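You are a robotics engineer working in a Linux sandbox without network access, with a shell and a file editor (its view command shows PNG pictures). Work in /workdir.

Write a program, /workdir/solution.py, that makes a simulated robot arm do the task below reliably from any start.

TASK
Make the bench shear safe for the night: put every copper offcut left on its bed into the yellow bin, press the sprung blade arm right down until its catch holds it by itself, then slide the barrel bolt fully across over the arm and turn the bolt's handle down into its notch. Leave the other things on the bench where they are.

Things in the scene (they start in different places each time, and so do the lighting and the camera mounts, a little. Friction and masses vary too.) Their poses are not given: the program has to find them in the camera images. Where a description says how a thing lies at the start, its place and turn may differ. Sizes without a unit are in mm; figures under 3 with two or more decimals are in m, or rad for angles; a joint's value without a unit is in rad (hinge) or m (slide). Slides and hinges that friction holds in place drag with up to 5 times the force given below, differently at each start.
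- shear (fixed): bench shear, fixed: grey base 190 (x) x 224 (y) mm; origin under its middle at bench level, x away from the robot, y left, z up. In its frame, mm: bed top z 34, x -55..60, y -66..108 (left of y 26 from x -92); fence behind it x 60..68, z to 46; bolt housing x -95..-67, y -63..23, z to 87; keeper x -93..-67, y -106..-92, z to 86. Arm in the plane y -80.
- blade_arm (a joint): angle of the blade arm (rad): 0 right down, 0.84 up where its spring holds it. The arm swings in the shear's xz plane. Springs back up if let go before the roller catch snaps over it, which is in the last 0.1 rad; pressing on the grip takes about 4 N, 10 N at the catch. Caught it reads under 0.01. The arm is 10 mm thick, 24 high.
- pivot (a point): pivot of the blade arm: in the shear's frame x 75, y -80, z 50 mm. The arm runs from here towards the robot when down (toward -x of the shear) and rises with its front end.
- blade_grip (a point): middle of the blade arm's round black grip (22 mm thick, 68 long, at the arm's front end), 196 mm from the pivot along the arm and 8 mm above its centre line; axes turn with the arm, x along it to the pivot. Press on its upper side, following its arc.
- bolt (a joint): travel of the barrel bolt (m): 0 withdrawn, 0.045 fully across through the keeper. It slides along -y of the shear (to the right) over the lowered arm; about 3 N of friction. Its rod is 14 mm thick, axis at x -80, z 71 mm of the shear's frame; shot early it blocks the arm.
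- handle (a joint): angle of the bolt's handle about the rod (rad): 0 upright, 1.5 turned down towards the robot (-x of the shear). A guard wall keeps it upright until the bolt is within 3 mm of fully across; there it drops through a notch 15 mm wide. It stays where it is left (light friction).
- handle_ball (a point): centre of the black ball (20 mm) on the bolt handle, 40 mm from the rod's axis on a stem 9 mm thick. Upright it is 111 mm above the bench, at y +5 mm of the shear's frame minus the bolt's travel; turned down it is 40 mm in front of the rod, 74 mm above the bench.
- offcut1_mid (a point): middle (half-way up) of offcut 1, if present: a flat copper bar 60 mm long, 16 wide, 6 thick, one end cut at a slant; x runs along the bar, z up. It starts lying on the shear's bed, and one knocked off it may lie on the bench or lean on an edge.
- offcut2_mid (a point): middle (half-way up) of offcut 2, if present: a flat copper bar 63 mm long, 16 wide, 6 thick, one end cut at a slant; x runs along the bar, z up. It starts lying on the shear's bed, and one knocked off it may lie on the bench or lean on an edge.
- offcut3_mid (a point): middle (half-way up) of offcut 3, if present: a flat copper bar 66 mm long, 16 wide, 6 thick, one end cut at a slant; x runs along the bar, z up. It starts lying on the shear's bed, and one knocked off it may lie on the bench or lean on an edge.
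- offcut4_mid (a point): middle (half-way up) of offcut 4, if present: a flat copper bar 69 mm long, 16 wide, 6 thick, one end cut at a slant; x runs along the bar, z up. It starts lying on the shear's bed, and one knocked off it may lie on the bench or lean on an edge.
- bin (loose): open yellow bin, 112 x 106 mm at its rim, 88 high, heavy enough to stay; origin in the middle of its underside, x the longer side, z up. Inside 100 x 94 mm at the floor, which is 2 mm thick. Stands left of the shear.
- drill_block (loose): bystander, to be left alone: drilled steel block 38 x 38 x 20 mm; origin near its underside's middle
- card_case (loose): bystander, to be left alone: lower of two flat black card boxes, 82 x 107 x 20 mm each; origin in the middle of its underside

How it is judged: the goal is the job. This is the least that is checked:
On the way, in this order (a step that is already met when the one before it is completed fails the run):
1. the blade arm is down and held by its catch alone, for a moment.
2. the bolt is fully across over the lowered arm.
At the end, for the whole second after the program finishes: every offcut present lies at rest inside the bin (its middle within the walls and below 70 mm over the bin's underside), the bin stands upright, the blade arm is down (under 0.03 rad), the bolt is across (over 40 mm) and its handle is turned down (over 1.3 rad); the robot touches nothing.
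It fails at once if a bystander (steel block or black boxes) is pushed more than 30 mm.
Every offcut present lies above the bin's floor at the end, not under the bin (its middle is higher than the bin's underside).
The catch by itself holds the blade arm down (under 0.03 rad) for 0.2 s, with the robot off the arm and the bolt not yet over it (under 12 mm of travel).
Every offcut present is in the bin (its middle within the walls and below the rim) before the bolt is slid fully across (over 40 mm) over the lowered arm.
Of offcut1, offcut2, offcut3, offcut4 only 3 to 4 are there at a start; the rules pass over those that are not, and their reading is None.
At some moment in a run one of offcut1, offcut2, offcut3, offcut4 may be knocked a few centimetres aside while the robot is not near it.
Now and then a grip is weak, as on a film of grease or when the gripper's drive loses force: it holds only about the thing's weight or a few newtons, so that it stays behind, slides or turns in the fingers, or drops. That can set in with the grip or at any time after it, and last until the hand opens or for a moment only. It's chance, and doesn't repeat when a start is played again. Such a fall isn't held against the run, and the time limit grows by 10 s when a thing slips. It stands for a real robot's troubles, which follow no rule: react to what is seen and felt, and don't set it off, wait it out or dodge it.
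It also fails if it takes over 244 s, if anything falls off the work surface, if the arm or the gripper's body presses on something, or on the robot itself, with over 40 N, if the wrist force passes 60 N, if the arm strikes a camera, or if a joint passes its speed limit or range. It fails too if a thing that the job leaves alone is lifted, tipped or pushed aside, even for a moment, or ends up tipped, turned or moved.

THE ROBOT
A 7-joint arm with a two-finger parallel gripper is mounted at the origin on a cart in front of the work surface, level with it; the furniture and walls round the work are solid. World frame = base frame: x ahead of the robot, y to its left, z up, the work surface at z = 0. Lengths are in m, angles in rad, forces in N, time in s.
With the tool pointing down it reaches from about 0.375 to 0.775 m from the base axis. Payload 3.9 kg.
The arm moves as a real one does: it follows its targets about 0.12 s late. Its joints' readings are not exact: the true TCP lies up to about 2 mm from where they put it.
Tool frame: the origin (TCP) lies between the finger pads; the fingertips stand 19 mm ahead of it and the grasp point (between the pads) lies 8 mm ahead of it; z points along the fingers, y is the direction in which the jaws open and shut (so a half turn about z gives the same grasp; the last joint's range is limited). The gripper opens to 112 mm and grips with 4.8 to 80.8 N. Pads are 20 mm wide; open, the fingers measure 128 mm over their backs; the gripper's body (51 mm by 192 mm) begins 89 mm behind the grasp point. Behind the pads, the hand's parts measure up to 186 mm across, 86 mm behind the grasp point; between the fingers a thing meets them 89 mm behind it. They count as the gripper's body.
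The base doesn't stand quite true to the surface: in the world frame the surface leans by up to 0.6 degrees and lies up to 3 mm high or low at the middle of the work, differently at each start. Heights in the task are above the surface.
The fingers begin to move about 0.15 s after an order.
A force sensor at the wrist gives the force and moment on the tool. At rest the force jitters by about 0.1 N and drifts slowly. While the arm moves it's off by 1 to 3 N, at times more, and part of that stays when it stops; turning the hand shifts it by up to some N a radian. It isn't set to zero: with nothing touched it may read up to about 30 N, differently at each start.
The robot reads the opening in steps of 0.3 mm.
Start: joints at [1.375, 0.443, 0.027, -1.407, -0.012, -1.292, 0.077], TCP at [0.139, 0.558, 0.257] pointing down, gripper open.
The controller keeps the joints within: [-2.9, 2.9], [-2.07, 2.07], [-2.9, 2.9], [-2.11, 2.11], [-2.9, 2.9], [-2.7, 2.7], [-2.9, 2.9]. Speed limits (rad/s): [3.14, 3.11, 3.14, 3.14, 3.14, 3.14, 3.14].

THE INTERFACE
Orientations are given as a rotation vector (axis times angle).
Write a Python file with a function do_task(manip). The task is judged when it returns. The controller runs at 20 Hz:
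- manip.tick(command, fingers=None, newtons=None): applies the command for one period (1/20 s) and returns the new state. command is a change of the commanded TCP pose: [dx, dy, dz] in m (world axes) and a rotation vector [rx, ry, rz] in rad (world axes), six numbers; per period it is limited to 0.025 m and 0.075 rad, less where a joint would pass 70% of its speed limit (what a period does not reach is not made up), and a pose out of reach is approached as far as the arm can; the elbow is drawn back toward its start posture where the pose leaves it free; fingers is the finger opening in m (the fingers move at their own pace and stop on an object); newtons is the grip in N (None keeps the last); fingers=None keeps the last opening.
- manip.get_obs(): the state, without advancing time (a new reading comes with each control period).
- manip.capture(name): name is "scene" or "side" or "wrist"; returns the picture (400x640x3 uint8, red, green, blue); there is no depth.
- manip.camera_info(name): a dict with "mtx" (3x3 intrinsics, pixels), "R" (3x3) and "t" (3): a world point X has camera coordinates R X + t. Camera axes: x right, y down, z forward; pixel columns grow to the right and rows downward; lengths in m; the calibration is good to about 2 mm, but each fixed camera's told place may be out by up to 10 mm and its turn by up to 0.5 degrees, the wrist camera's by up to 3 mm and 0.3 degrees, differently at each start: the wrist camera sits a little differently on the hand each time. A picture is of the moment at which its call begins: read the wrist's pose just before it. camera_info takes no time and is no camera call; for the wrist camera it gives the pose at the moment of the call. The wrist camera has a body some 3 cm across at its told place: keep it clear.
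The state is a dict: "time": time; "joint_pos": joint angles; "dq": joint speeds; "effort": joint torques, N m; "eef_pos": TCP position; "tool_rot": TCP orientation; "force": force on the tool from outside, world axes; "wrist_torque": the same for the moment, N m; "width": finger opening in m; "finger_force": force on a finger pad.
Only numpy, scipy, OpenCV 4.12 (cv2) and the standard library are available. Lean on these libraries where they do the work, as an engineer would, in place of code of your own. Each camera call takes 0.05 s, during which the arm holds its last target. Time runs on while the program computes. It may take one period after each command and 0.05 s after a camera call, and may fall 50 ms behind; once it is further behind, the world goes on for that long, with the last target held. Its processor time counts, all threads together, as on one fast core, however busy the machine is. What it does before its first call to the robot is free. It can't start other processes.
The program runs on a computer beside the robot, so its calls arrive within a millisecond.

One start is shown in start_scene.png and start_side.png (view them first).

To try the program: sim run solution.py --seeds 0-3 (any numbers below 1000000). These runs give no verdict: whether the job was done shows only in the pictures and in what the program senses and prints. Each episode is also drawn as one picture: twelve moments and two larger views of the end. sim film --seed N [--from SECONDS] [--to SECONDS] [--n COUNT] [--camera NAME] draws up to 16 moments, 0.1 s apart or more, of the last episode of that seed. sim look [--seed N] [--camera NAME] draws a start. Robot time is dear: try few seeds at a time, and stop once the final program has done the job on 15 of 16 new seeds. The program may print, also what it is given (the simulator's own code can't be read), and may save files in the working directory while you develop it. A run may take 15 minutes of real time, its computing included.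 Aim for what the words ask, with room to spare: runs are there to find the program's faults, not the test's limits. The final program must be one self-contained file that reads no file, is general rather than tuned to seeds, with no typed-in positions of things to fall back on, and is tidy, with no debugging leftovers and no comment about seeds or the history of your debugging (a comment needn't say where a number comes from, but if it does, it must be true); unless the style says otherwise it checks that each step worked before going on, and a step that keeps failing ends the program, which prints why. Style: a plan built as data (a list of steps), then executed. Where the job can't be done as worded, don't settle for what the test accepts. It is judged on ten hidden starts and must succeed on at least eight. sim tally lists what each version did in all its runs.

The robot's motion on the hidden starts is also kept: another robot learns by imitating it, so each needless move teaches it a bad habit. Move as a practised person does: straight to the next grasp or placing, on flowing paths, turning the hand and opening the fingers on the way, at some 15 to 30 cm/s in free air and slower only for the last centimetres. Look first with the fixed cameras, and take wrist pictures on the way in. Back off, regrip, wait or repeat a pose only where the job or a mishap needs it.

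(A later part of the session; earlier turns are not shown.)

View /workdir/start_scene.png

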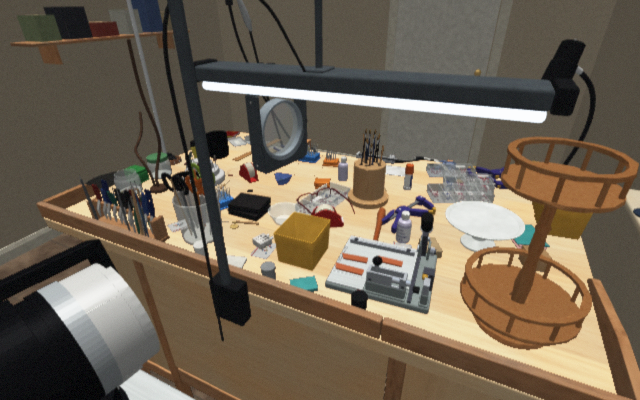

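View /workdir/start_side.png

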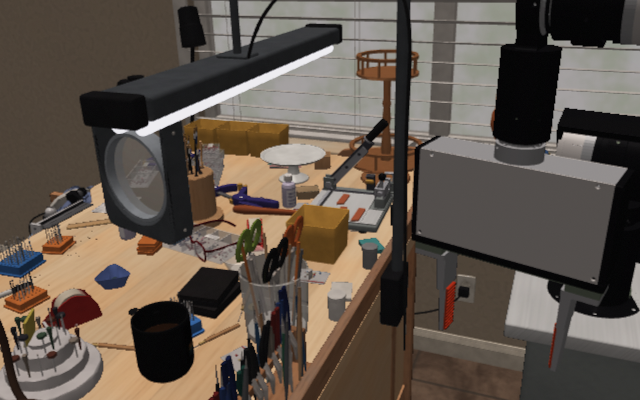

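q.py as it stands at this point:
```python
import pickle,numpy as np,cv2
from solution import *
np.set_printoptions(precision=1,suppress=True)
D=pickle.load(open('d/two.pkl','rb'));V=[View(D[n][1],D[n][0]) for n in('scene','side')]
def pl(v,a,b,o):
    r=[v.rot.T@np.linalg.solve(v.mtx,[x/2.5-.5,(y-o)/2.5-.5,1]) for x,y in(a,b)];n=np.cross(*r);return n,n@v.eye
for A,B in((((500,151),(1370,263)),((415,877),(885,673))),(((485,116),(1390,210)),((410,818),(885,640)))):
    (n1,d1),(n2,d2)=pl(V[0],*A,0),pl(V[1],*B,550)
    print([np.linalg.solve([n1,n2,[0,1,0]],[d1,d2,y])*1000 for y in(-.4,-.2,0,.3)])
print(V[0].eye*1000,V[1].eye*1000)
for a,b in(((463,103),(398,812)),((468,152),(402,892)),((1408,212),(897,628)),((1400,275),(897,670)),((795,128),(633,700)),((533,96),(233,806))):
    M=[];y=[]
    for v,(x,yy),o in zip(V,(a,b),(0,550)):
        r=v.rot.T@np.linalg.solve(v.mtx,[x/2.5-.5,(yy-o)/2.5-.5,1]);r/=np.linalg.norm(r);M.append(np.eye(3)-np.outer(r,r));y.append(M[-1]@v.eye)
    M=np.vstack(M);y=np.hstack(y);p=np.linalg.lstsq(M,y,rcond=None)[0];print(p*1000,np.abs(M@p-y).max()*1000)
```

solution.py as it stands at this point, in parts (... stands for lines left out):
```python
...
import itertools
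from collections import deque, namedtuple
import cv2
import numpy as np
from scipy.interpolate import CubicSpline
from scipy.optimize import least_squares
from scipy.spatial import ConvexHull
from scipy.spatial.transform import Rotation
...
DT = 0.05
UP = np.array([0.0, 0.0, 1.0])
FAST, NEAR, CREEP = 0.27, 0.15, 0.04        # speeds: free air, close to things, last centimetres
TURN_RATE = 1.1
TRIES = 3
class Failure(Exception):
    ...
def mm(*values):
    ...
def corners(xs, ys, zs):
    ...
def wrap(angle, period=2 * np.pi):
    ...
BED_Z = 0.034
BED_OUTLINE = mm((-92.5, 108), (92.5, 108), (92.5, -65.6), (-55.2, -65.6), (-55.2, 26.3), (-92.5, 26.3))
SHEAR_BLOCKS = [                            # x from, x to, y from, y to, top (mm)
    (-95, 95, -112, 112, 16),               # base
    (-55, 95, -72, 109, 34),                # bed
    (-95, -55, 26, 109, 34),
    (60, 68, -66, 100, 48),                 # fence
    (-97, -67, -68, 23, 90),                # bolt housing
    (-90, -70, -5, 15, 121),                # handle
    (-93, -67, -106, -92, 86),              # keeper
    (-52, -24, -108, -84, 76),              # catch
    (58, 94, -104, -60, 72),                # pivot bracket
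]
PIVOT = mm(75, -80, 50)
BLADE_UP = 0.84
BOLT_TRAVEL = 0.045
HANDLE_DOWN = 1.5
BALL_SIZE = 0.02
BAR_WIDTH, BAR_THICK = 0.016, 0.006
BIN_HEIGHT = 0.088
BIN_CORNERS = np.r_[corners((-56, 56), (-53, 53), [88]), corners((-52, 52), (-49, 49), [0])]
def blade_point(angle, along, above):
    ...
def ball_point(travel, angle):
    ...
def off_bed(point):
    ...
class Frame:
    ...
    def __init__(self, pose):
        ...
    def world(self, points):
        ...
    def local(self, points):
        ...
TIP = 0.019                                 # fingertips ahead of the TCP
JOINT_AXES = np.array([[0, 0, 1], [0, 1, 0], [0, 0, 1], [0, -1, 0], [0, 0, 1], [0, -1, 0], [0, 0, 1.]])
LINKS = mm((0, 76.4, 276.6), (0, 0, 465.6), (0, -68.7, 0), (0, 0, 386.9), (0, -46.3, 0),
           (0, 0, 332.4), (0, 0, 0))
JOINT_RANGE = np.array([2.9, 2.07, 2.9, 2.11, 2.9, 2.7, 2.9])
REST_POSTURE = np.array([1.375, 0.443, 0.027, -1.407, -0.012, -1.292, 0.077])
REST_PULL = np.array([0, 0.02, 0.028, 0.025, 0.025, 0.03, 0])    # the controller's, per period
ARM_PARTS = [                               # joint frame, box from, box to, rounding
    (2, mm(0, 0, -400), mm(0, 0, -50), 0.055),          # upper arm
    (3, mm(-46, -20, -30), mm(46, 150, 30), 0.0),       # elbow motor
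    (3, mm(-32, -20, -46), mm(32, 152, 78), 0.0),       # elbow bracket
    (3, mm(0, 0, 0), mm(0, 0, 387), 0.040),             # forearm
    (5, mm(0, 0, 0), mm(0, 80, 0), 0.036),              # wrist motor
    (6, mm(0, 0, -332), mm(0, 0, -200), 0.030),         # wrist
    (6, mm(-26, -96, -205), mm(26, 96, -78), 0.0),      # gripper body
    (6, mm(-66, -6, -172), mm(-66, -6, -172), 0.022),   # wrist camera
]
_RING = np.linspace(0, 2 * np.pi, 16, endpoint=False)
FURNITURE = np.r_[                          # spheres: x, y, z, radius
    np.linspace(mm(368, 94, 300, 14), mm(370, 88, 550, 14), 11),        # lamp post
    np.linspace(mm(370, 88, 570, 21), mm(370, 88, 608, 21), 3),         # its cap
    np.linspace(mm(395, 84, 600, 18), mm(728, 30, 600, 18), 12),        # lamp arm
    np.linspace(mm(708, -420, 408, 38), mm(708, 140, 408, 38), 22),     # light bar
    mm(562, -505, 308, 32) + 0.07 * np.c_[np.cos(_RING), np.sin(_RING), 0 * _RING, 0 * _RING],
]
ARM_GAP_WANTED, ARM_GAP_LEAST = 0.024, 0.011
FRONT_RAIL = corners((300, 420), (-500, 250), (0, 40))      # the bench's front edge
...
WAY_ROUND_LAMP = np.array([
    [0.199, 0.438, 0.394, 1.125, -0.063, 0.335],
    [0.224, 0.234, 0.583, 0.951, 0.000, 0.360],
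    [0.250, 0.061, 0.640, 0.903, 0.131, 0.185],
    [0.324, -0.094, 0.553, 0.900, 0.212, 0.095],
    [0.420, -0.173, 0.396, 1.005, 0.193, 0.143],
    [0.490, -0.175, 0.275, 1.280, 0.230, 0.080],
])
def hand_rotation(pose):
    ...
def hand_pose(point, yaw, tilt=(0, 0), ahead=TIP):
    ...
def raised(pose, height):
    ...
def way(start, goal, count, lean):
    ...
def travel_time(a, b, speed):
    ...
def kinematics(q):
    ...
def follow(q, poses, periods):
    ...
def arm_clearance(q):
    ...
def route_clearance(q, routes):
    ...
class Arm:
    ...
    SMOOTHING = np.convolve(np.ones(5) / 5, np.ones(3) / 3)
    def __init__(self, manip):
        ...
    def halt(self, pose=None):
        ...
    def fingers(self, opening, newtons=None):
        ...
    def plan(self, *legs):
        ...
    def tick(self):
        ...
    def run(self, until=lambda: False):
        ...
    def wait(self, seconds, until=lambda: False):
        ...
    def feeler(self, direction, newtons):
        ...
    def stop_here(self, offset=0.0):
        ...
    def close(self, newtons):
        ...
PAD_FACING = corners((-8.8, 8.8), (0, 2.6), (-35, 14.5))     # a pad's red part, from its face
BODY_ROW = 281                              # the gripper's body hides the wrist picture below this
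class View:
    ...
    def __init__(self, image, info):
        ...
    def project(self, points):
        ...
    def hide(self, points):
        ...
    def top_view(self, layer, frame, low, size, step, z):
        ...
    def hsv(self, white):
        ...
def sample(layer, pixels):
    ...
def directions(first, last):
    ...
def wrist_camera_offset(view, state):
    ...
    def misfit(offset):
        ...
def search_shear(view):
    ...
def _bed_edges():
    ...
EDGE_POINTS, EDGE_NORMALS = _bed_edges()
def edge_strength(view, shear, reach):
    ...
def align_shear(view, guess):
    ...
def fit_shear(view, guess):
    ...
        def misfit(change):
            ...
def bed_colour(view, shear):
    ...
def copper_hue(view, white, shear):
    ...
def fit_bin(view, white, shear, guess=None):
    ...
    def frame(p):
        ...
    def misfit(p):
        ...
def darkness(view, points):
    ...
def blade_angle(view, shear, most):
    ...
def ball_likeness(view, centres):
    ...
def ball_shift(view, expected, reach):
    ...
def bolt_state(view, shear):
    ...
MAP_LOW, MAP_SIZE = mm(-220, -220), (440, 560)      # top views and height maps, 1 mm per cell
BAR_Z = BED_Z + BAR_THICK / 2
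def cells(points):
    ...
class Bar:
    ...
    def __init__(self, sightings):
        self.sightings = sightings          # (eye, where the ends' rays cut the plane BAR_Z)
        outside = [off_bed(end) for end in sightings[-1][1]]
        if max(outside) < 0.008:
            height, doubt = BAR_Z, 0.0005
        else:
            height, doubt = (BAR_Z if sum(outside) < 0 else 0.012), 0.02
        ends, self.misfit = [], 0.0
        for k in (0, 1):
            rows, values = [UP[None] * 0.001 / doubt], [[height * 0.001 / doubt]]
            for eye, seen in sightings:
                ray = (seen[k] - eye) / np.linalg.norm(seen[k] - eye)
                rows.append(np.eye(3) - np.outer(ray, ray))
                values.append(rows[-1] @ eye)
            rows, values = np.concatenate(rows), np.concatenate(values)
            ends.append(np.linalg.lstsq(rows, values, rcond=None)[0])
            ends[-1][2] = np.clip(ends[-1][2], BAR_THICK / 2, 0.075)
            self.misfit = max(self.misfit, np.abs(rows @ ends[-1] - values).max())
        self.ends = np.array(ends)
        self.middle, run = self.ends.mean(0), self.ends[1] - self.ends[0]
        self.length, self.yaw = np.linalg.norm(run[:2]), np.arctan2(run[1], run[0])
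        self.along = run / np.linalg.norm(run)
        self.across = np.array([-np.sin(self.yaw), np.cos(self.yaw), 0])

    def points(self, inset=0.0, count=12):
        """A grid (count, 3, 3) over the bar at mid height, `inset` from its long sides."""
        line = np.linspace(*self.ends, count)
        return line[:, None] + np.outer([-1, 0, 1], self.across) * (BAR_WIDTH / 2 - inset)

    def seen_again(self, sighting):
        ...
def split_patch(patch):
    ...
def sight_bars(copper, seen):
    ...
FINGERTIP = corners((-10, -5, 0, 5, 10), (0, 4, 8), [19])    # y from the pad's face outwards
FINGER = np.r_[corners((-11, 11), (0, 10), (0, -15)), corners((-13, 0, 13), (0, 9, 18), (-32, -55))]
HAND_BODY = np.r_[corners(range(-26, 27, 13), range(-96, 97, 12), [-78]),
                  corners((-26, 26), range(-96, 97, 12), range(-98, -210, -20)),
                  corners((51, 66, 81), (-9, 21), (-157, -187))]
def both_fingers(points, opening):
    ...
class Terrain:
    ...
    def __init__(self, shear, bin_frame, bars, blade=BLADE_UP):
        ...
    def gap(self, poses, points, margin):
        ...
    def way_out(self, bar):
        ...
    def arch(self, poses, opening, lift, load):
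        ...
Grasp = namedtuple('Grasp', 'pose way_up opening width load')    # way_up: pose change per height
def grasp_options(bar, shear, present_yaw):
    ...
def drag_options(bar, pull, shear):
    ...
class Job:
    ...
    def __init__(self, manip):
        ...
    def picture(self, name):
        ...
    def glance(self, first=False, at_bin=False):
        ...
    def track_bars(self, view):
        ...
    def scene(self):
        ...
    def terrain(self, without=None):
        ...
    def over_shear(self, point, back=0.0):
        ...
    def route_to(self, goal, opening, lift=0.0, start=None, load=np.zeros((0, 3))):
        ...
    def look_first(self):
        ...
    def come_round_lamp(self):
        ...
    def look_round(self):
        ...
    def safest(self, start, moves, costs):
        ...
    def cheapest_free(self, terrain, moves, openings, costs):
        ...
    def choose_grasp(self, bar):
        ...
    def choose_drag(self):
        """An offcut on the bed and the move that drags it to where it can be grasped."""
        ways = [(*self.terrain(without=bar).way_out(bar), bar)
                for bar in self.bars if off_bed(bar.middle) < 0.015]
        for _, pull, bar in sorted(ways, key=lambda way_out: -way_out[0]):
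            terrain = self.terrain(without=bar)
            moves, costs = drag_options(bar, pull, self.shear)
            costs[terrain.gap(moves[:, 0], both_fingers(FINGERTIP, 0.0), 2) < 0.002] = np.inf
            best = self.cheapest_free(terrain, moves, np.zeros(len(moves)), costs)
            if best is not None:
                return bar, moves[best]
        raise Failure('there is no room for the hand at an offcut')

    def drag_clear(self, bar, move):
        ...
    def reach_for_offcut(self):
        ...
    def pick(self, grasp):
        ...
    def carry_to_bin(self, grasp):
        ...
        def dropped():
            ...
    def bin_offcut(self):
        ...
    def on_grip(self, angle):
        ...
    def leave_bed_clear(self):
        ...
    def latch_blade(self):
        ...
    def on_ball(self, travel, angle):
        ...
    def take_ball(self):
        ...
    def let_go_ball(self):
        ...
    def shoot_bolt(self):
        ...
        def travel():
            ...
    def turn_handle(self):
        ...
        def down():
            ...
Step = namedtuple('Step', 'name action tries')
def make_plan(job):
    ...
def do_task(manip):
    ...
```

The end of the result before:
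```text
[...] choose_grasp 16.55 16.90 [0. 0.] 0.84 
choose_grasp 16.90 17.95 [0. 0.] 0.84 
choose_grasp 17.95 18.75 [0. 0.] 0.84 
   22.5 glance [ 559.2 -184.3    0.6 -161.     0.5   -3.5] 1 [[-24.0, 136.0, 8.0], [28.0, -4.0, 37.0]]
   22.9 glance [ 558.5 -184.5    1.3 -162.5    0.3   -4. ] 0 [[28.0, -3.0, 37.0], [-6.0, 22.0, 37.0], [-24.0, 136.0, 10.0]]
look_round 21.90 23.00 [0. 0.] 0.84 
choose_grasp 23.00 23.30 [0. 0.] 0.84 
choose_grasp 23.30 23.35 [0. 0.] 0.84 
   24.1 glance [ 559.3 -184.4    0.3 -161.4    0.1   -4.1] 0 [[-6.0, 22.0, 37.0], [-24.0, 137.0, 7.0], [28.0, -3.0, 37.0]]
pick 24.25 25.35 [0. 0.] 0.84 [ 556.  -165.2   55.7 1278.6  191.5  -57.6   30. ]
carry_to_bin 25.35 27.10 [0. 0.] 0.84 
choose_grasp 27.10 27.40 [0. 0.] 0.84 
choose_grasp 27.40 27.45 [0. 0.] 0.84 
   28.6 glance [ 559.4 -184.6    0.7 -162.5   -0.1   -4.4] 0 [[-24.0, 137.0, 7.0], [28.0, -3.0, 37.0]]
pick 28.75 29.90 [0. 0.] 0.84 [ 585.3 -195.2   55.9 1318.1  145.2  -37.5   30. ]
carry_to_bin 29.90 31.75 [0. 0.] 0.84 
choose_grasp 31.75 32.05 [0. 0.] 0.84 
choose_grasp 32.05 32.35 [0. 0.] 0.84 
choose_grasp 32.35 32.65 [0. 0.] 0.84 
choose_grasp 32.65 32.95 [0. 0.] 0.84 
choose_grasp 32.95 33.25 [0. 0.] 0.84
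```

```bash
cd /workdir && cat > e11.py <<'EOF'
exec(open('ed.py').read())
between("        ends, self.misfit = [], 0.0","        self.middle, run",'''        fits = [self.solve_end(k, height, doubt) for k in (0, 1)]
        fits = [self.solve_end(k, BAR_THICK / 2, 0.0005) if end[2] < 0.015 else (end, misfit)
                for k, (end, misfit) in enumerate(fits)]        # a low end rests on the bench
        self.ends, self.misfit = np.array([end for end, _ in fits]), max(misfit for _, misfit in fits)
''')
rep('''    def points(self, inset''','''    def solve_end(self, k, height, doubt):
        """End k and its misfit, given a height for it and how far that may be wrong."""
        rows, values = [UP[None] * 0.001 / doubt], [[height * 0.001 / doubt]]
        for eye, seen in self.sightings:
            ray = (seen[k] - eye) / np.linalg.norm(seen[k] - eye)
            rows.append(np.eye(3) - np.outer(ray, ray))
            values.append(rows[-1] @ eye)
        rows, values = np.concatenate(rows), np.concatenate(values)
        end = np.linalg.lstsq(rows, values, rcond=None)[0]
        end[2] = min(end[2], 0.075)
        return end, np.abs(rows @ end - values).max()

    def points(self, inset''')
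save()
EOF
python3 e11.py; cat > q.py <<'EOF'
import pickle,numpy as np
from solution import *
np.set_printoptions(precision=2,suppress=True,linewidth=190,legacy='1.25')
L,P,EV=pickle.load(open('logs/3906336030.pkl','rb'))
e=EV[-1];sh,bn=e[3],e[4];b=Bar(e[5][0].sightings);print(b.ends*1000,b.misfit,sh.local(bn.world(BIN_CORNERS))[:4]*1000)
t=Terrain(sh,bn,[]);p,o,w,c=grasp_options(b,sh,1.3);k=o>.05;p,o=p[k],o[k]
tips=both_fingers(FINGERTIP,o);rise=np.maximum(.0007-t.gap(p,tips,1),-.006);p[:,2]+=rise
f=t.gap(p,both_fingers(FINGER,o),2);q=L[-1][1]['joint_pos'];cm=L[-1][0]
g=route_clearance(q,np.concatenate([way(raised(cm,.04),raised(p,.06),6,.1),p[:,None]],1))[:,4:].min(1)
for i in np.flatnonzero((rise<.005)&(g>0))[:60]:print(sh.local(p[i,:3]+hand_rotation(p[i]).apply([0,0,TIP]))*1000,p[i,3:],np.r_[o[i],rise[i],f[i],g[i]]*1000)
EOF
python3 q.py
```

```text
[[-55.35 124.1    3.03]
 [  7.21 151.45   3.01]] 0.0004905759406189508 [[ -76.53  144.73   90.38]
 [-108.53  245.78   90.45]
 [  30.25  178.54   89.89]
 [  -1.75  279.59   89.96]]
[-24.07 137.78   3.88] [1.64 0.3  0.02] [ 84.28   0.86 -14.99   3.98]
[-24.06 137.78   5.41] [ 1.64  0.3  -0.02] [ 84.28   2.39 -15.53   6.4 ]
[-24.07 137.78   4.35] [1.64 0.35 0.02] [ 84.28   1.33 -15.34  17.8 ]
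[-24.06 137.78   5.87] [ 1.64  0.35 -0.02] [ 84.28   2.85 -15.88  19.59]
[-24.07 137.78   4.82] [1.64 0.4  0.03] [ 84.28   1.8  -15.78  29.07]
[-24.06 137.78   6.33] [ 1.64  0.4  -0.01] [ 84.28   3.31 -16.27  32.94]
[-24.06 137.78   5.27] [1.64 0.45 0.03] [ 84.28   2.26 -16.22  34.03]
[-24.06 137.78   6.77] [ 1.64  0.45 -0.01] [ 84.28   3.75 -16.71  43.72]
[-24.06 137.78   5.72] [1.64 0.5  0.03] [ 84.28   2.7  -16.7   30.45]
[-24.05 137.78   7.2 ] [ 1.64  0.5  -0.01] [ 84.28   4.18 -17.19  42.04]
[-24.06 137.78   6.15] [1.64 0.55 0.04] [ 84.28   3.13 -17.22  28.13]
[-24.05 137.78   7.61] [ 1.64  0.55 -0.  ] [ 84.28   4.59 -17.71  39.27]
[-24.06 137.78   6.57] [1.64 0.6  0.04] [ 84.28   3.55 -17.78  25.  ]
[-24.05 137.78   8.01] [1.64 0.6  0.  ] [ 84.28   4.99 -18.27  36.28]
[-22.05 133.2    7.2 ] [ 1.64  0.5  -0.01] [ 84.28   4.18 -17.19  40.58]
[-22.05 133.2    7.61] [ 1.64  0.55 -0.  ] [ 84.28   4.59 -17.71  37.48]
[-22.05 133.2    6.57] [1.64 0.6  0.04] [ 84.28   3.55 -17.78  23.95]
[-22.05 133.2    8.01] [1.64 0.6  0.  ] [ 84.28   4.99 -18.27  35.32]
[-26.06 142.36   7.63] [1.82 0.54 0.1 ] [ 84.28   4.61 -17.72  13.19]
[-26.07 142.36   3.88] [1.64 0.3  0.02] [84.28  0.86 -0.67  1.2 ]
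[-26.07 142.36   5.41] [ 1.64  0.3  -0.02] [84.28  2.39 -1.21  4.4 ]
[-26.07 142.36   4.35] [1.64 0.35 0.02] [84.28  1.33 -1.3  15.11]
[-26.06 142.36   5.87] [ 1.64  0.35 -0.02] [84.28  2.85 -1.8  16.89]
[-26.07 142.36   4.82] [1.64 0.4  0.03] [84.28  1.8  -1.97 27.04]
[-26.06 142.36   6.33] [ 1.64  0.4  -0.01] [84.28  3.31 -2.47 30.7 ]
[-26.07 142.36   5.27] [1.64 0.45 0.03] [84.28  2.26 -2.72 35.49]
[-26.06 142.36   6.77] [ 1.64  0.45 -0.01] [84.28  3.75 -3.21 41.57]
[-26.06 142.36   5.72] [1.64 0.5  0.03] [84.28  2.7  -3.54 32.26]
[-26.06 142.36   7.2 ] [ 1.64  0.5  -0.01] [84.28  4.18 -4.04 43.71]
[-26.06 142.36   6.15] [1.64 0.55 0.04] [84.28  3.13 -4.43 29.04]
[-26.06 142.36   7.61] [ 1.64  0.55 -0.  ] [84.28  4.59 -4.93 40.65]
[-26.06 142.36   6.57] [1.64 0.6  0.04] [ 84.28   3.55 -17.73  26.31]
[-26.05 142.36   8.01] [1.64 0.6  0.  ] [84.28  4.99 -5.9  37.48]
[-24.07 137.78   3.87] [1.64 0.3  0.02] [ 77.28   0.85 -15.02   3.98]
[-24.06 137.78   5.29] [ 1.64  0.3  -0.02] [ 77.28   2.27 -15.53   6.4 ]
[-24.07 137.78   4.34] [1.64 0.35 0.02] [ 77.28   1.32 -15.38  17.8 ]
[-24.06 137.78   5.75] [ 1.64  0.35 -0.02] [ 77.28   2.73 -15.88  19.6 ]
[-24.07 137.78   4.8 ] [1.64 0.4  0.03] [ 77.28   1.78 -15.77  29.07]
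[-24.06 137.78   6.21] [ 1.64  0.4  -0.01] [ 77.28   3.19 -16.27  32.95]
[-24.06 137.78   5.26] [1.64 0.45 0.03] [ 77.28   2.24 -16.25  34.03]
[-24.06 137.78   6.65] [ 1.64  0.45 -0.01] [ 77.28   3.63 -16.71  43.73]
[-24.06 137.78   5.7 ] [1.64 0.5  0.03] [ 77.28   2.68 -16.73  30.45]
[-24.06 137.78   7.08] [ 1.64  0.5  -0.01] [ 77.28   4.06 -17.19  42.03]
[-24.06 137.78   6.14] [1.64 0.55 0.04] [ 77.28   3.12 -17.25  28.13]
[-24.05 137.78   7.49] [ 1.64  0.55 -0.  ] [ 77.28   4.47 -17.71  39.27]
[-24.06 137.78   6.56] [1.64 0.6  0.04] [ 77.28   3.54 -17.81  25.  ]
[-24.05 137.78   7.9 ] [1.64 0.6  0.  ] [ 77.28   4.88 -18.27  36.29]
[-22.06 133.2    5.75] [ 1.64  0.35 -0.02] [ 77.28   2.73 -15.88  22.31]
[-22.06 133.2    6.21] [ 1.64  0.4  -0.01] [ 77.28   3.19 -16.27  34.63]
[-22.06 133.19   5.26] [1.64 0.45 0.03] [ 77.28   2.24 -16.25  32.8 ]
[-22.05 133.2    6.65] [ 1.64  0.45 -0.01] [ 77.28   3.63 -16.71  44.8 ]
[-22.06 133.2    5.7 ] [1.64 0.5  0.03] [ 77.28   2.68 -16.73  28.87]
[-22.05 133.2    7.08] [ 1.64  0.5  -0.01] [ 77.28   4.06 -17.19  40.57]
[-22.06 133.2    6.14] [1.64 0.55 0.04] [ 77.28   3.12 -17.25  26.22]
[-22.05 133.2    7.49] [ 1.64  0.55 -0.  ] [ 77.28   4.47 -17.71  37.48]
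[-22.05 133.2    6.56] [1.64 0.6  0.04] [ 77.28   3.54 -17.81  23.95]
[-22.05 133.2    7.9 ] [1.64 0.6  0.  ] [ 77.28   4.88 -18.27  35.32]
[-26.06 142.36   7.51] [1.82 0.54 0.1 ] [ 77.28   4.49 -17.72  13.19]
[-26.05 142.36   7.91] [1.82 0.59 0.11] [ 77.28   4.89 -18.27   8.69]
[-26.07 142.36   3.87] [1.64 0.3  0.02] [77.28  0.85 -0.7   1.2 ]
```

```bash
cd /workdir && cp solution.py v5.py && cat > e12.py <<'EOF'
exec(open('ed.py').read())
rep('''bar)
                for bar in self.bars if off_bed(bar.middle) < 0.015]''','''bar) for bar in self.bars]''')
save()
EOF
python3 e12.py; OMP_NUM_THREADS=1 OPENBLAS_NUM_THREADS=1 python3 mc.py 2 160 | cut -c1-220
```

```text
arm [ 5.35 11.25 17.97 21.07 26.16]
body [ 5.59  6.1   9.55 11.29 13.29]
time [25.3  26.3  27.15 27.9  58.25]
cpu [39.69 42.45 46.39 52.94 88.98]
5 drag 12 carry 50 [ 0.57 -0.19  0.03] [[1.56, 0.3, -0.0, 30.0], [1.53, 0.35, -0.01, 30.0], [1.63, 0.1, 0.01, 23.0], [24.62, 4.34, 0.0, -1.0], [24.62, 4.34, 0.0, -1.0], [-24.62, -4.34, 0.0, -1.0], [24.62, 4.34, 0.0, -1.0
7 carry 11 carry 156 [ 0.55 -0.22 -0.22] [[1.24, 0.24, -0.08, 30.0], [1.2, 0.23, -0.09, 30.0], [1.31, 0.05, -0.01, 23.0], [-12.5, -21.65, 0.0, -1.0], [2.1, 0.28, 0.12, 30.0]]
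8 carry 13 carry 49 [ 0.56 -0.2  -0.06] [[1.46, 0.3, -0.03, 30.0], [1.91, 0.34, 0.08, 30.0], [1.32, 0.15, -0.04, 30.0], [1.47, 0.1, -0.01, 30.0]]
10 carry 11 carry 130 [ 0.56 -0.22 -0.1 ] [[1.55, 0.2, -0.0, 30.0], [1.55, 0.25, -0.01, 30.0], [1.28, 0.1, -0.03, 30.0], [-24.62, 4.34, 0.0, -1.0], [1.81, 0.3, 0.03, 80.0]]
11 carry 12 carry 99 [ 0.56 -0.2   0.01] [[1.5, 0.25, -0.02, 30.0], [1.75, 0.05, 0.01, 23.0], [1.5, 0.1, -0.01, 30.0], [-24.62, -4.34, 0.0, -1.0], [1.78, 0.4, 0.05, 30.0]]
15 pick 6 carry 57 [ 0.57 -0.2   0.18] [[0.25, 0.01, -0.05, 30.0], [1.67, 0.15, 0.02, 30.0], [1.93, 0.19, 0.07, 30.0], [1.58, 0.1, 0.0, 30.0]]
22 go 6 carry 123 [ 0.57 -0.22 -0.15] [[1.47, 0.4, -0.04, 80.0], [1.55, 0.2, -0.0, 30.0], [1.59, 0.05, 0.0, 30.0], [1.31, 0.1, -0.03, 30.0]]
23 go 6 carry 27 [ 0.57 -0.21 -0.2 ] [[1.5, 0.5, -0.03, 30.0], [1.28, 0.29, -0.09, 30.0], [1.51, 0.2, -0.01, 30.0], [1.47, 0.05, -0.01, 30.0]]
16 fail 43 drag
1 [ 0.56 -0.18 -0.19] an offcut does not come to lie where the hand can take it[(array([ 44.26, 147.93,   3.  ]), 0.5044473075539003)] [array([25.,  0.]), array([23.,  9.]), array([-23.,  -9.])]
12 [ 0.55 -0.18 -0.17] an offcut does not come to lie where the hand can take it[(array([ 27.2 , 138.04,   3.  ]), 0.4218644551169523)] [array([22., 12.]), array([-23.,  -9.]), array([23.,  9.])]
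16 [ 0.56 -0.2  -0.22] an offcut does not come to lie where the hand can take it[(array([ 25.88, 152.9 ,   3.  ]), 2.1330478039907037)] [array([22., 12.]), array([-23.,  -9.]), array([23.,  9.])]
19 [ 0.56 -0.18 -0.12] an offcut does not come to lie where the hand can take it[(array([ 42.25, 141.98,   3.  ]), 0.40556015882182217)] [array([-22., -13.]), array([25.,  4.]), array([-25.,  -4.])]
37 [ 0.57 -0.19 -0.23] there is no room for the hand at an offcut[(array([ 59.  , 173.76,   3.  ]), 0.016346716933855903)] []
50 [ 0.57 -0.19  0.03] an offcut does not come to lie where the hand can take it[(array([ 75.33, 134.08,   3.  ]), 0.062314022546258556)] [array([25.,  4.]), array([25.,  4.]), array([-25.,  -4.])]
55 [ 0.57 -0.18 -0.15] an offcut does not come to lie where the hand can take it[(array([  2.83, 150.18,   3.  ]), 0.5337304852434639)] [array([-13., -22.]), array([-25.,   0.]), array([25.,  0.])]
66 [ 0.57 -0.19 -0.23] an offcut does not come to lie where the hand can take it[(array([ 25.52, 155.17,   3.  ]), 0.718169725397161)] [array([-13., -22.]), array([25.,  4.]), array([-25.,  -4.])]
92 [ 0.56 -0.22 -0.08] an offcut does not come to lie where the hand can take it[(array([ 86.45, 161.72,   3.  ]), 1.81566156008117)] [array([ 19., -16.]), array([23., -9.]), array([-25.,   4.])]
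93 [ 0.58 -0.2  -0.02] an offcut does not come to lie where the hand can take it[(array([ 79.46, 164.22,   3.  ]), 1.8266584983732725)] [array([ -0., -25.]), array([25., -4.]), array([-25.,   0.])]
95 [ 0.56 -0.18 -0.15] an offcut does not come to lie where the hand can take it[(array([ 90.05, 147.76,   3.  ]), 2.430339237341322)] [array([ 16., -19.]), array([23., -9.]), array([-23.,   9.])]
98 [ 0.58 -0.18 -0.23] an offcut does not come to lie where the hand can take it[(array([ 55.36, 157.  ,   3.  ]), 1.803383682595534)] [array([-22., -13.]), array([23.,  9.]), array([-23.,  -9.])]
104 [ 0.57 -0.19 -0.15] an offcut does not come to lie where the hand can take it[(array([ 22.35, 144.87,   3.  ]), 2.4023936065476614)] [array([  9., -23.]), array([-22., -13.]), array([23.,  9.])]
108 [ 0.57 -0.19 -0.21] an offcut does not come to lie where the hand can take it[(array([ 54.12, 155.68,   3.  ]), 2.3647054721997094)] [array([-12.,  22.]), array([ 19., -16.]), array([-23.,   9.])]
```

```bash
cd /workdir && cat > e13.py <<'EOF'
exec(open('ed.py').read())
rep('''            costs[terrain.gap(moves[:, 0], both_fingers(FINGERTIP, 0.0), 2) < 0.002] = np.inf
''','''            for margin, least in ((2, 0.002), (6, -0.035)):     # more room beside high walls
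                costs[terrain.gap(moves[:, 0], both_fingers(FINGERTIP, 0.0), margin) < least] = np.inf
''')
rep('"""An offcut on the bed and the move','"""An offcut and the move')
save()
EOF
python3 e13.py; sim run dev3.py --seeds 12 2>&1 | grep -v drawn;  python3 an.py 3906336030 | tail -32
```

View /workdir/d/a.png

```text
seed 12: ran (147.12 s, 0.32 s of it while the program computed)
  peaks (forces smoothed over 0.04 s; joint_speed as a share of its limit): {'wrist_N': 27.97, 'joint_speed': 0.38}
  printed:
    7.3 drop [-47.8457  87.4562 100.8635]
    bin offcut 1 (if there is one): the offcut slipped out of the fingers
    8.2 look_round 4
    15.1 look_round 3
    18.4 drag [11.  3. 37.] 1.4835298641951802
    [[ 0.5638 -0.1839  0.0616  1.5366  0.12    0.    ]
     [ 0.5574 -0.1736  0.0617  1.5366  0.1439  0.    ]
     [ 0.551  -0.1633  0.0618  1.5366  0.1679  0.    ]]
    21.6 look_round 3
    31.2 drag [-28.1343 130.599    3.0139] 0.4813282119448603
    [[ 0.5527 -0.058   0.0273  1.537   0.36    0.    ]
     [ 0.5649 -0.0559  0.0273  1.537   0.3707  0.    ]
     [ 0.5772 -0.0538  0.0274  1.537   0.3814  0.    ]]
    34.1 look_round 1
    35.9 drag [-28.1412 130.2745   2.9985] 0.48427498399067953
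    [[ 0.5631 -0.055   0.0273  1.5399  0.42    0.    ]
     [ 0.5754 -0.0528  0.0274  1.5399  0.4307  0.    ]
     [ 0.5877 -0.0506  0.0275  1.5399  0.4414  0.    ]]
    39.2 look_round 1
    41.0 drag [ -7.9726 139.5279   2.9959] 0.5517264023205769
    [[ 0.5687 -0.0518  0.0283  1.5386  0.36   -0.24  ]
     [ 0.5811 -0.0538  0.0284  1.5386  0.36   -0.24  ]
     [ 0.5934 -0.0558  0.0285  1.5386  0.36   -0.24  ]]
    44.6 look_round 1
    46.8 drag [ 12.4786 142.4799   3.0001] 0.6549586852361579
    [[ 0.5893 -0.0524  0.0279  1.5397  0.36   -0.24  ]
     [ 0.6016 -0.0502  0.028   1.5397  0.3707 -0.24  ]
     [ 0.6138 -0.048   0.0281  1.5397  0.3814 -0.24  ]]
    bin offcut 4 (if there is one): an offcut does not come to lie where the hand can take it
    50.1 look_round 1
    52.8 drag [ 30.7612 149.3099   2.9991] 0.7209220038231302
    [[ 0.6084 -0.0493  0.0279  1.5405  0.42   -0.24  ]
     [ 0.6207 -0.0471  0.028   1.5405  0.4307 -0.24  ]
     [ 0.633  -0.0449  0.0281  1.5405  0.4414 -0.24  ]]
    56.1 look_round 1
    60.2 drag [ 48.8883 156.5267   2.9986] 0.7938365174228859
    [[ 0.6277 -0.0451  0.0285  1.5385  0.42   -0.24  ]
     [ 0.6169 -0.0512  0.0284  1.5385  0.3999 -0.24  ]
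     [ 0.6062 -0.0572  0.0284  1.5385  0.3798 -0.24  ]]
    63.6 look_round 1
    66.2 drag [ 31.6994 143.1081   2.9976] 0.7359107576154829
    [[ 0.6084 -0.0545  0.0283  1.539   0.36   -0.24  ]
     [ 0.6201 -0.0503  0.0284  1.539   0.3756 -0.24  ]
     [ 0.6318 -0.0461  0.0285  1.539   0.3912 -0.24  ]]
    69.6 look_round 1
    73.7 drag [ 48.5298 154.0992   3.0004] 0.7564633028097245
    [[ 0.6268 -0.0479  0.0284  1.5386  0.42   -0.24  ]
     [ 0.6151 -0.0521  0.0283  1.5386  0.4044 -0.24  ]
     [ 0.6034 -0.0562  0.0282  1.5386  0.3887 -0.24  ]]
    bin offcut 4 (if there is one): an offcut does not come to lie where the hand can take it
    77.1 look_round 1
    80.0 drag [ 29.8602 145.9518   2.998 ] 0.654283539190109
    [[ 0.6071 -0.0515  0.028   1.5392  0.36   -0.24  ]
     [ 0.6194 -0.0494  0.0282  1.5392  0.3707 -0.24  ]
     [ 0.6316 -0.0472  0.0283  1.5392  0.3814 -0.24  ]]
    83.4 look_round 1
    87.4 drag [ 48.1174 152.828    2.9998] 0.7035124281266159
    [[ 0.6262 -0.049   0.0288  1.5377  0.42   -0.24  ]
     [ 0.6145 -0.0532  0.0287  1.5377  0.4044 -0.24  ]
     [ 0.6028 -0.0573  0.0285  1.5377  0.3887 -0.24  ]]
    90.9 look_round 1
    93.8 drag [ 29.927  144.3687   2.9989] 0.6046647384987642
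    [[ 0.6068 -0.0533  0.0283  1.5399  0.36   -0.24  ]
     [ 0.6191 -0.0512  0.0285  1.5399  0.3707 -0.24  ]
     [ 0.6314 -0.049   0.0286  1.5399  0.3814 -0.24  ]]
    97.2 look_round 1
    101.2 drag [ 47.8245 151.0588   2.9996] 0.6594101906369734
    [[ 0.6259 -0.0505  0.0284  1.5363  0.42   -0.24  ]
     [ 0.6136 -0.0526  0.0283  1.5363  0.4093 -0.24  ]
     [ 0.6013 -0.0547  0.0281  1.5363  0.3986 -0.24  ]]
    bin offcut 4 (if there is one): an offcut does not come to lie where the hand can take it
    104.6 look_round 1
    107.9 drag [ 28.3459 148.5544   2.9978] 0.520494240985411
    [[ 0.606  -0.0487  0.0288  1.5389  0.36   -0.24  ]
     [ 0.6185 -0.0486  0.029   1.5389  0.3654 -0.24  ]
     [ 0.631  -0.0485  0.0291  1.5389  0.3709 -0.24  ]]
    111.4 look_round 1
    115.7 drag [ 48.1345 154.4527   2.9997] 0.6033037970059671
    [[ 0.6266 -0.0473  0.0278  1.5387  0.42   -0.24  ]
     [ 0.6149 -0.0514  0.0277  1.5387  0.4044 -0.24  ]
     [ 0.6032 -0.0556  0.0275  1.5387  0.3887 -0.24  ]]
    119.1 look_round 1
    122.4 drag [ 29.4214 146.1807   2.999 ] 0.49363727069059504
    [[ 0.6067 -0.0513  0.0276  1.5397  0.36   -0.24  ]
     [ 0.6192 -0.0512  0.0278  1.5397  0.3654 -0.24  ]
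     [ 0.6317 -0.0511  0.0279  1.5397  0.3709 -0.24  ]]
    125.8 look_round 1
    129.8 drag [ 48.752  151.3708   2.9995] 0.5766118111239468
    [[ 0.6266 -0.0505  0.0288  1.5393  0.42   -0.24  ]
     [ 0.6143 -0.0526  0.0286  1.5393  0.4093 -0.24  ]
     [ 0.602  -0.0548  0.0285  1.5393  0.3986 -0.24  ]]
    bin offcut 4 (if there is one): an offcut does not come to lie where the hand can take it
    133.2 look_round 1
    136.8 drag [ 29.0257 148.2946   2.9982] 0.4382269455993747
    [[ 0.6088 -0.05    0.028   1.5397  0.42   -0.12  ]
     [ 0.5965 -0.0522  0.0279  1.5397  0.4093 -0.12  ]
     [ 0.5843 -0.0543  0.0277  1.5397  0.3986 -0.12  ]]
    140.2 look_round 1
    bin offcut 4 (if there is one): the offcut slipped out of the fingers
    Stopped: could not bin offcut 4 (if there is one).
    log 3906336030
1 run
choose_grasp 92.31 93.61 [0. 0.] 0.84 
   98.2 glance [ 559.3 -184.4    0.4 -163.2   -0.3  -11.2] 0 [[48.0, 151.0, 3.0]]
   98.6 glance [ 558.6 -184.1    0.9 -163.7   -0.2  -11.4] 0 [[48.0, 151.0, 3.0]]
look_round 97.21 98.71 [0. 0.] 0.84 
choose_grasp 98.71 100.91 [0. 0.] 0.84 
   105.5 glance [ 559.4 -184.4    0.3 -162.6   -0.4  -11.7] 0 [[28.0, 149.0, 3.0]]
   105.9 glance [ 558.7 -184.2    1.6 -161.1   -0.5  -11.5] 0 [[28.0, 149.0, 3.0]]
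look_round 104.61 106.06 [0. 0.] 0.84 
choose_grasp 106.06 107.71 [0. 0.] 0.84 
   112.3 glance [ 559.5 -184.5    0.1 -161.4   -0.6  -11.7] 0 [[48.0, 154.0, 3.0]]
   112.7 glance [ 558.8 -184.3    0.2 -161.3   -0.3  -12.4] 0 [[48.0, 154.0, 3.0]]
look_round 111.36 112.86 [0. 0.] 0.84 
choose_grasp 112.86 115.41 [0. 0.] 0.84 
   120.0 glance [ 559.4 -184.4    0.2 -161.9   -0.3  -12.4] 0 [[29.0, 146.0, 3.0]]
   120.4 glance [ 558.8 -184.3    0.2 -160.3    0.5  -12.6] 0 [[29.0, 146.0, 3.0]]
look_round 119.06 120.51 [0. 0.] 0.84 
choose_grasp 120.51 122.21 [0. 0.] 0.84 
   126.7 glance [ 559.4 -184.4    0.4 -161.4    0.4  -12.6] 0 [[48.0, 152.0, 3.0]]
   127.1 glance [ 558.7 -184.4    1.1 -160.7    0.2  -12.8] 0 [[49.0, 151.0, 3.0]]
look_round 125.76 127.26 [0. 0.] 0.84 
choose_grasp 127.26 129.51 [0. 0.] 0.84 
   134.2 glance [ 559.4 -184.3    0.5 -161.9   -0.   -12.9] 0 [[29.0, 149.0, 3.0]]
   134.5 glance [ 558.8 -184.     0.6 -160.3    0.3  -13.4] 0 [[29.0, 148.0, 3.0]]
look_round 133.21 134.66 [0. 0.] 0.84 
choose_grasp 134.66 136.61 [0. 0.] 0.84 
   141.1 glance [ 559.6 -184.4    0.2 -160.4    0.2  -13.3] 0 [[10.0, 147.0, 3.0]]
   141.5 glance [ 558.7 -184.5    1.  -164.3    0.   -12.8] 0 [[9.0, 147.0, 3.0]]
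look_round 140.21 141.66 [0. 0.] 0.84 
choose_grasp 141.66 142.41 [0. 0.] 0.84 
   143.4 glance [ 558.7 -184.5    1.  -164.3    0.   -12.8] 0 [[10.0, 147.0, 3.0]]
pick 143.56 145.06 [0. 0.] 0.84 [ 592.1  -48.8   24.1 1548.2  399.9   -9.    77.2]
carry_to_bin 145.06 145.16 [0. 0.] 0.84
```

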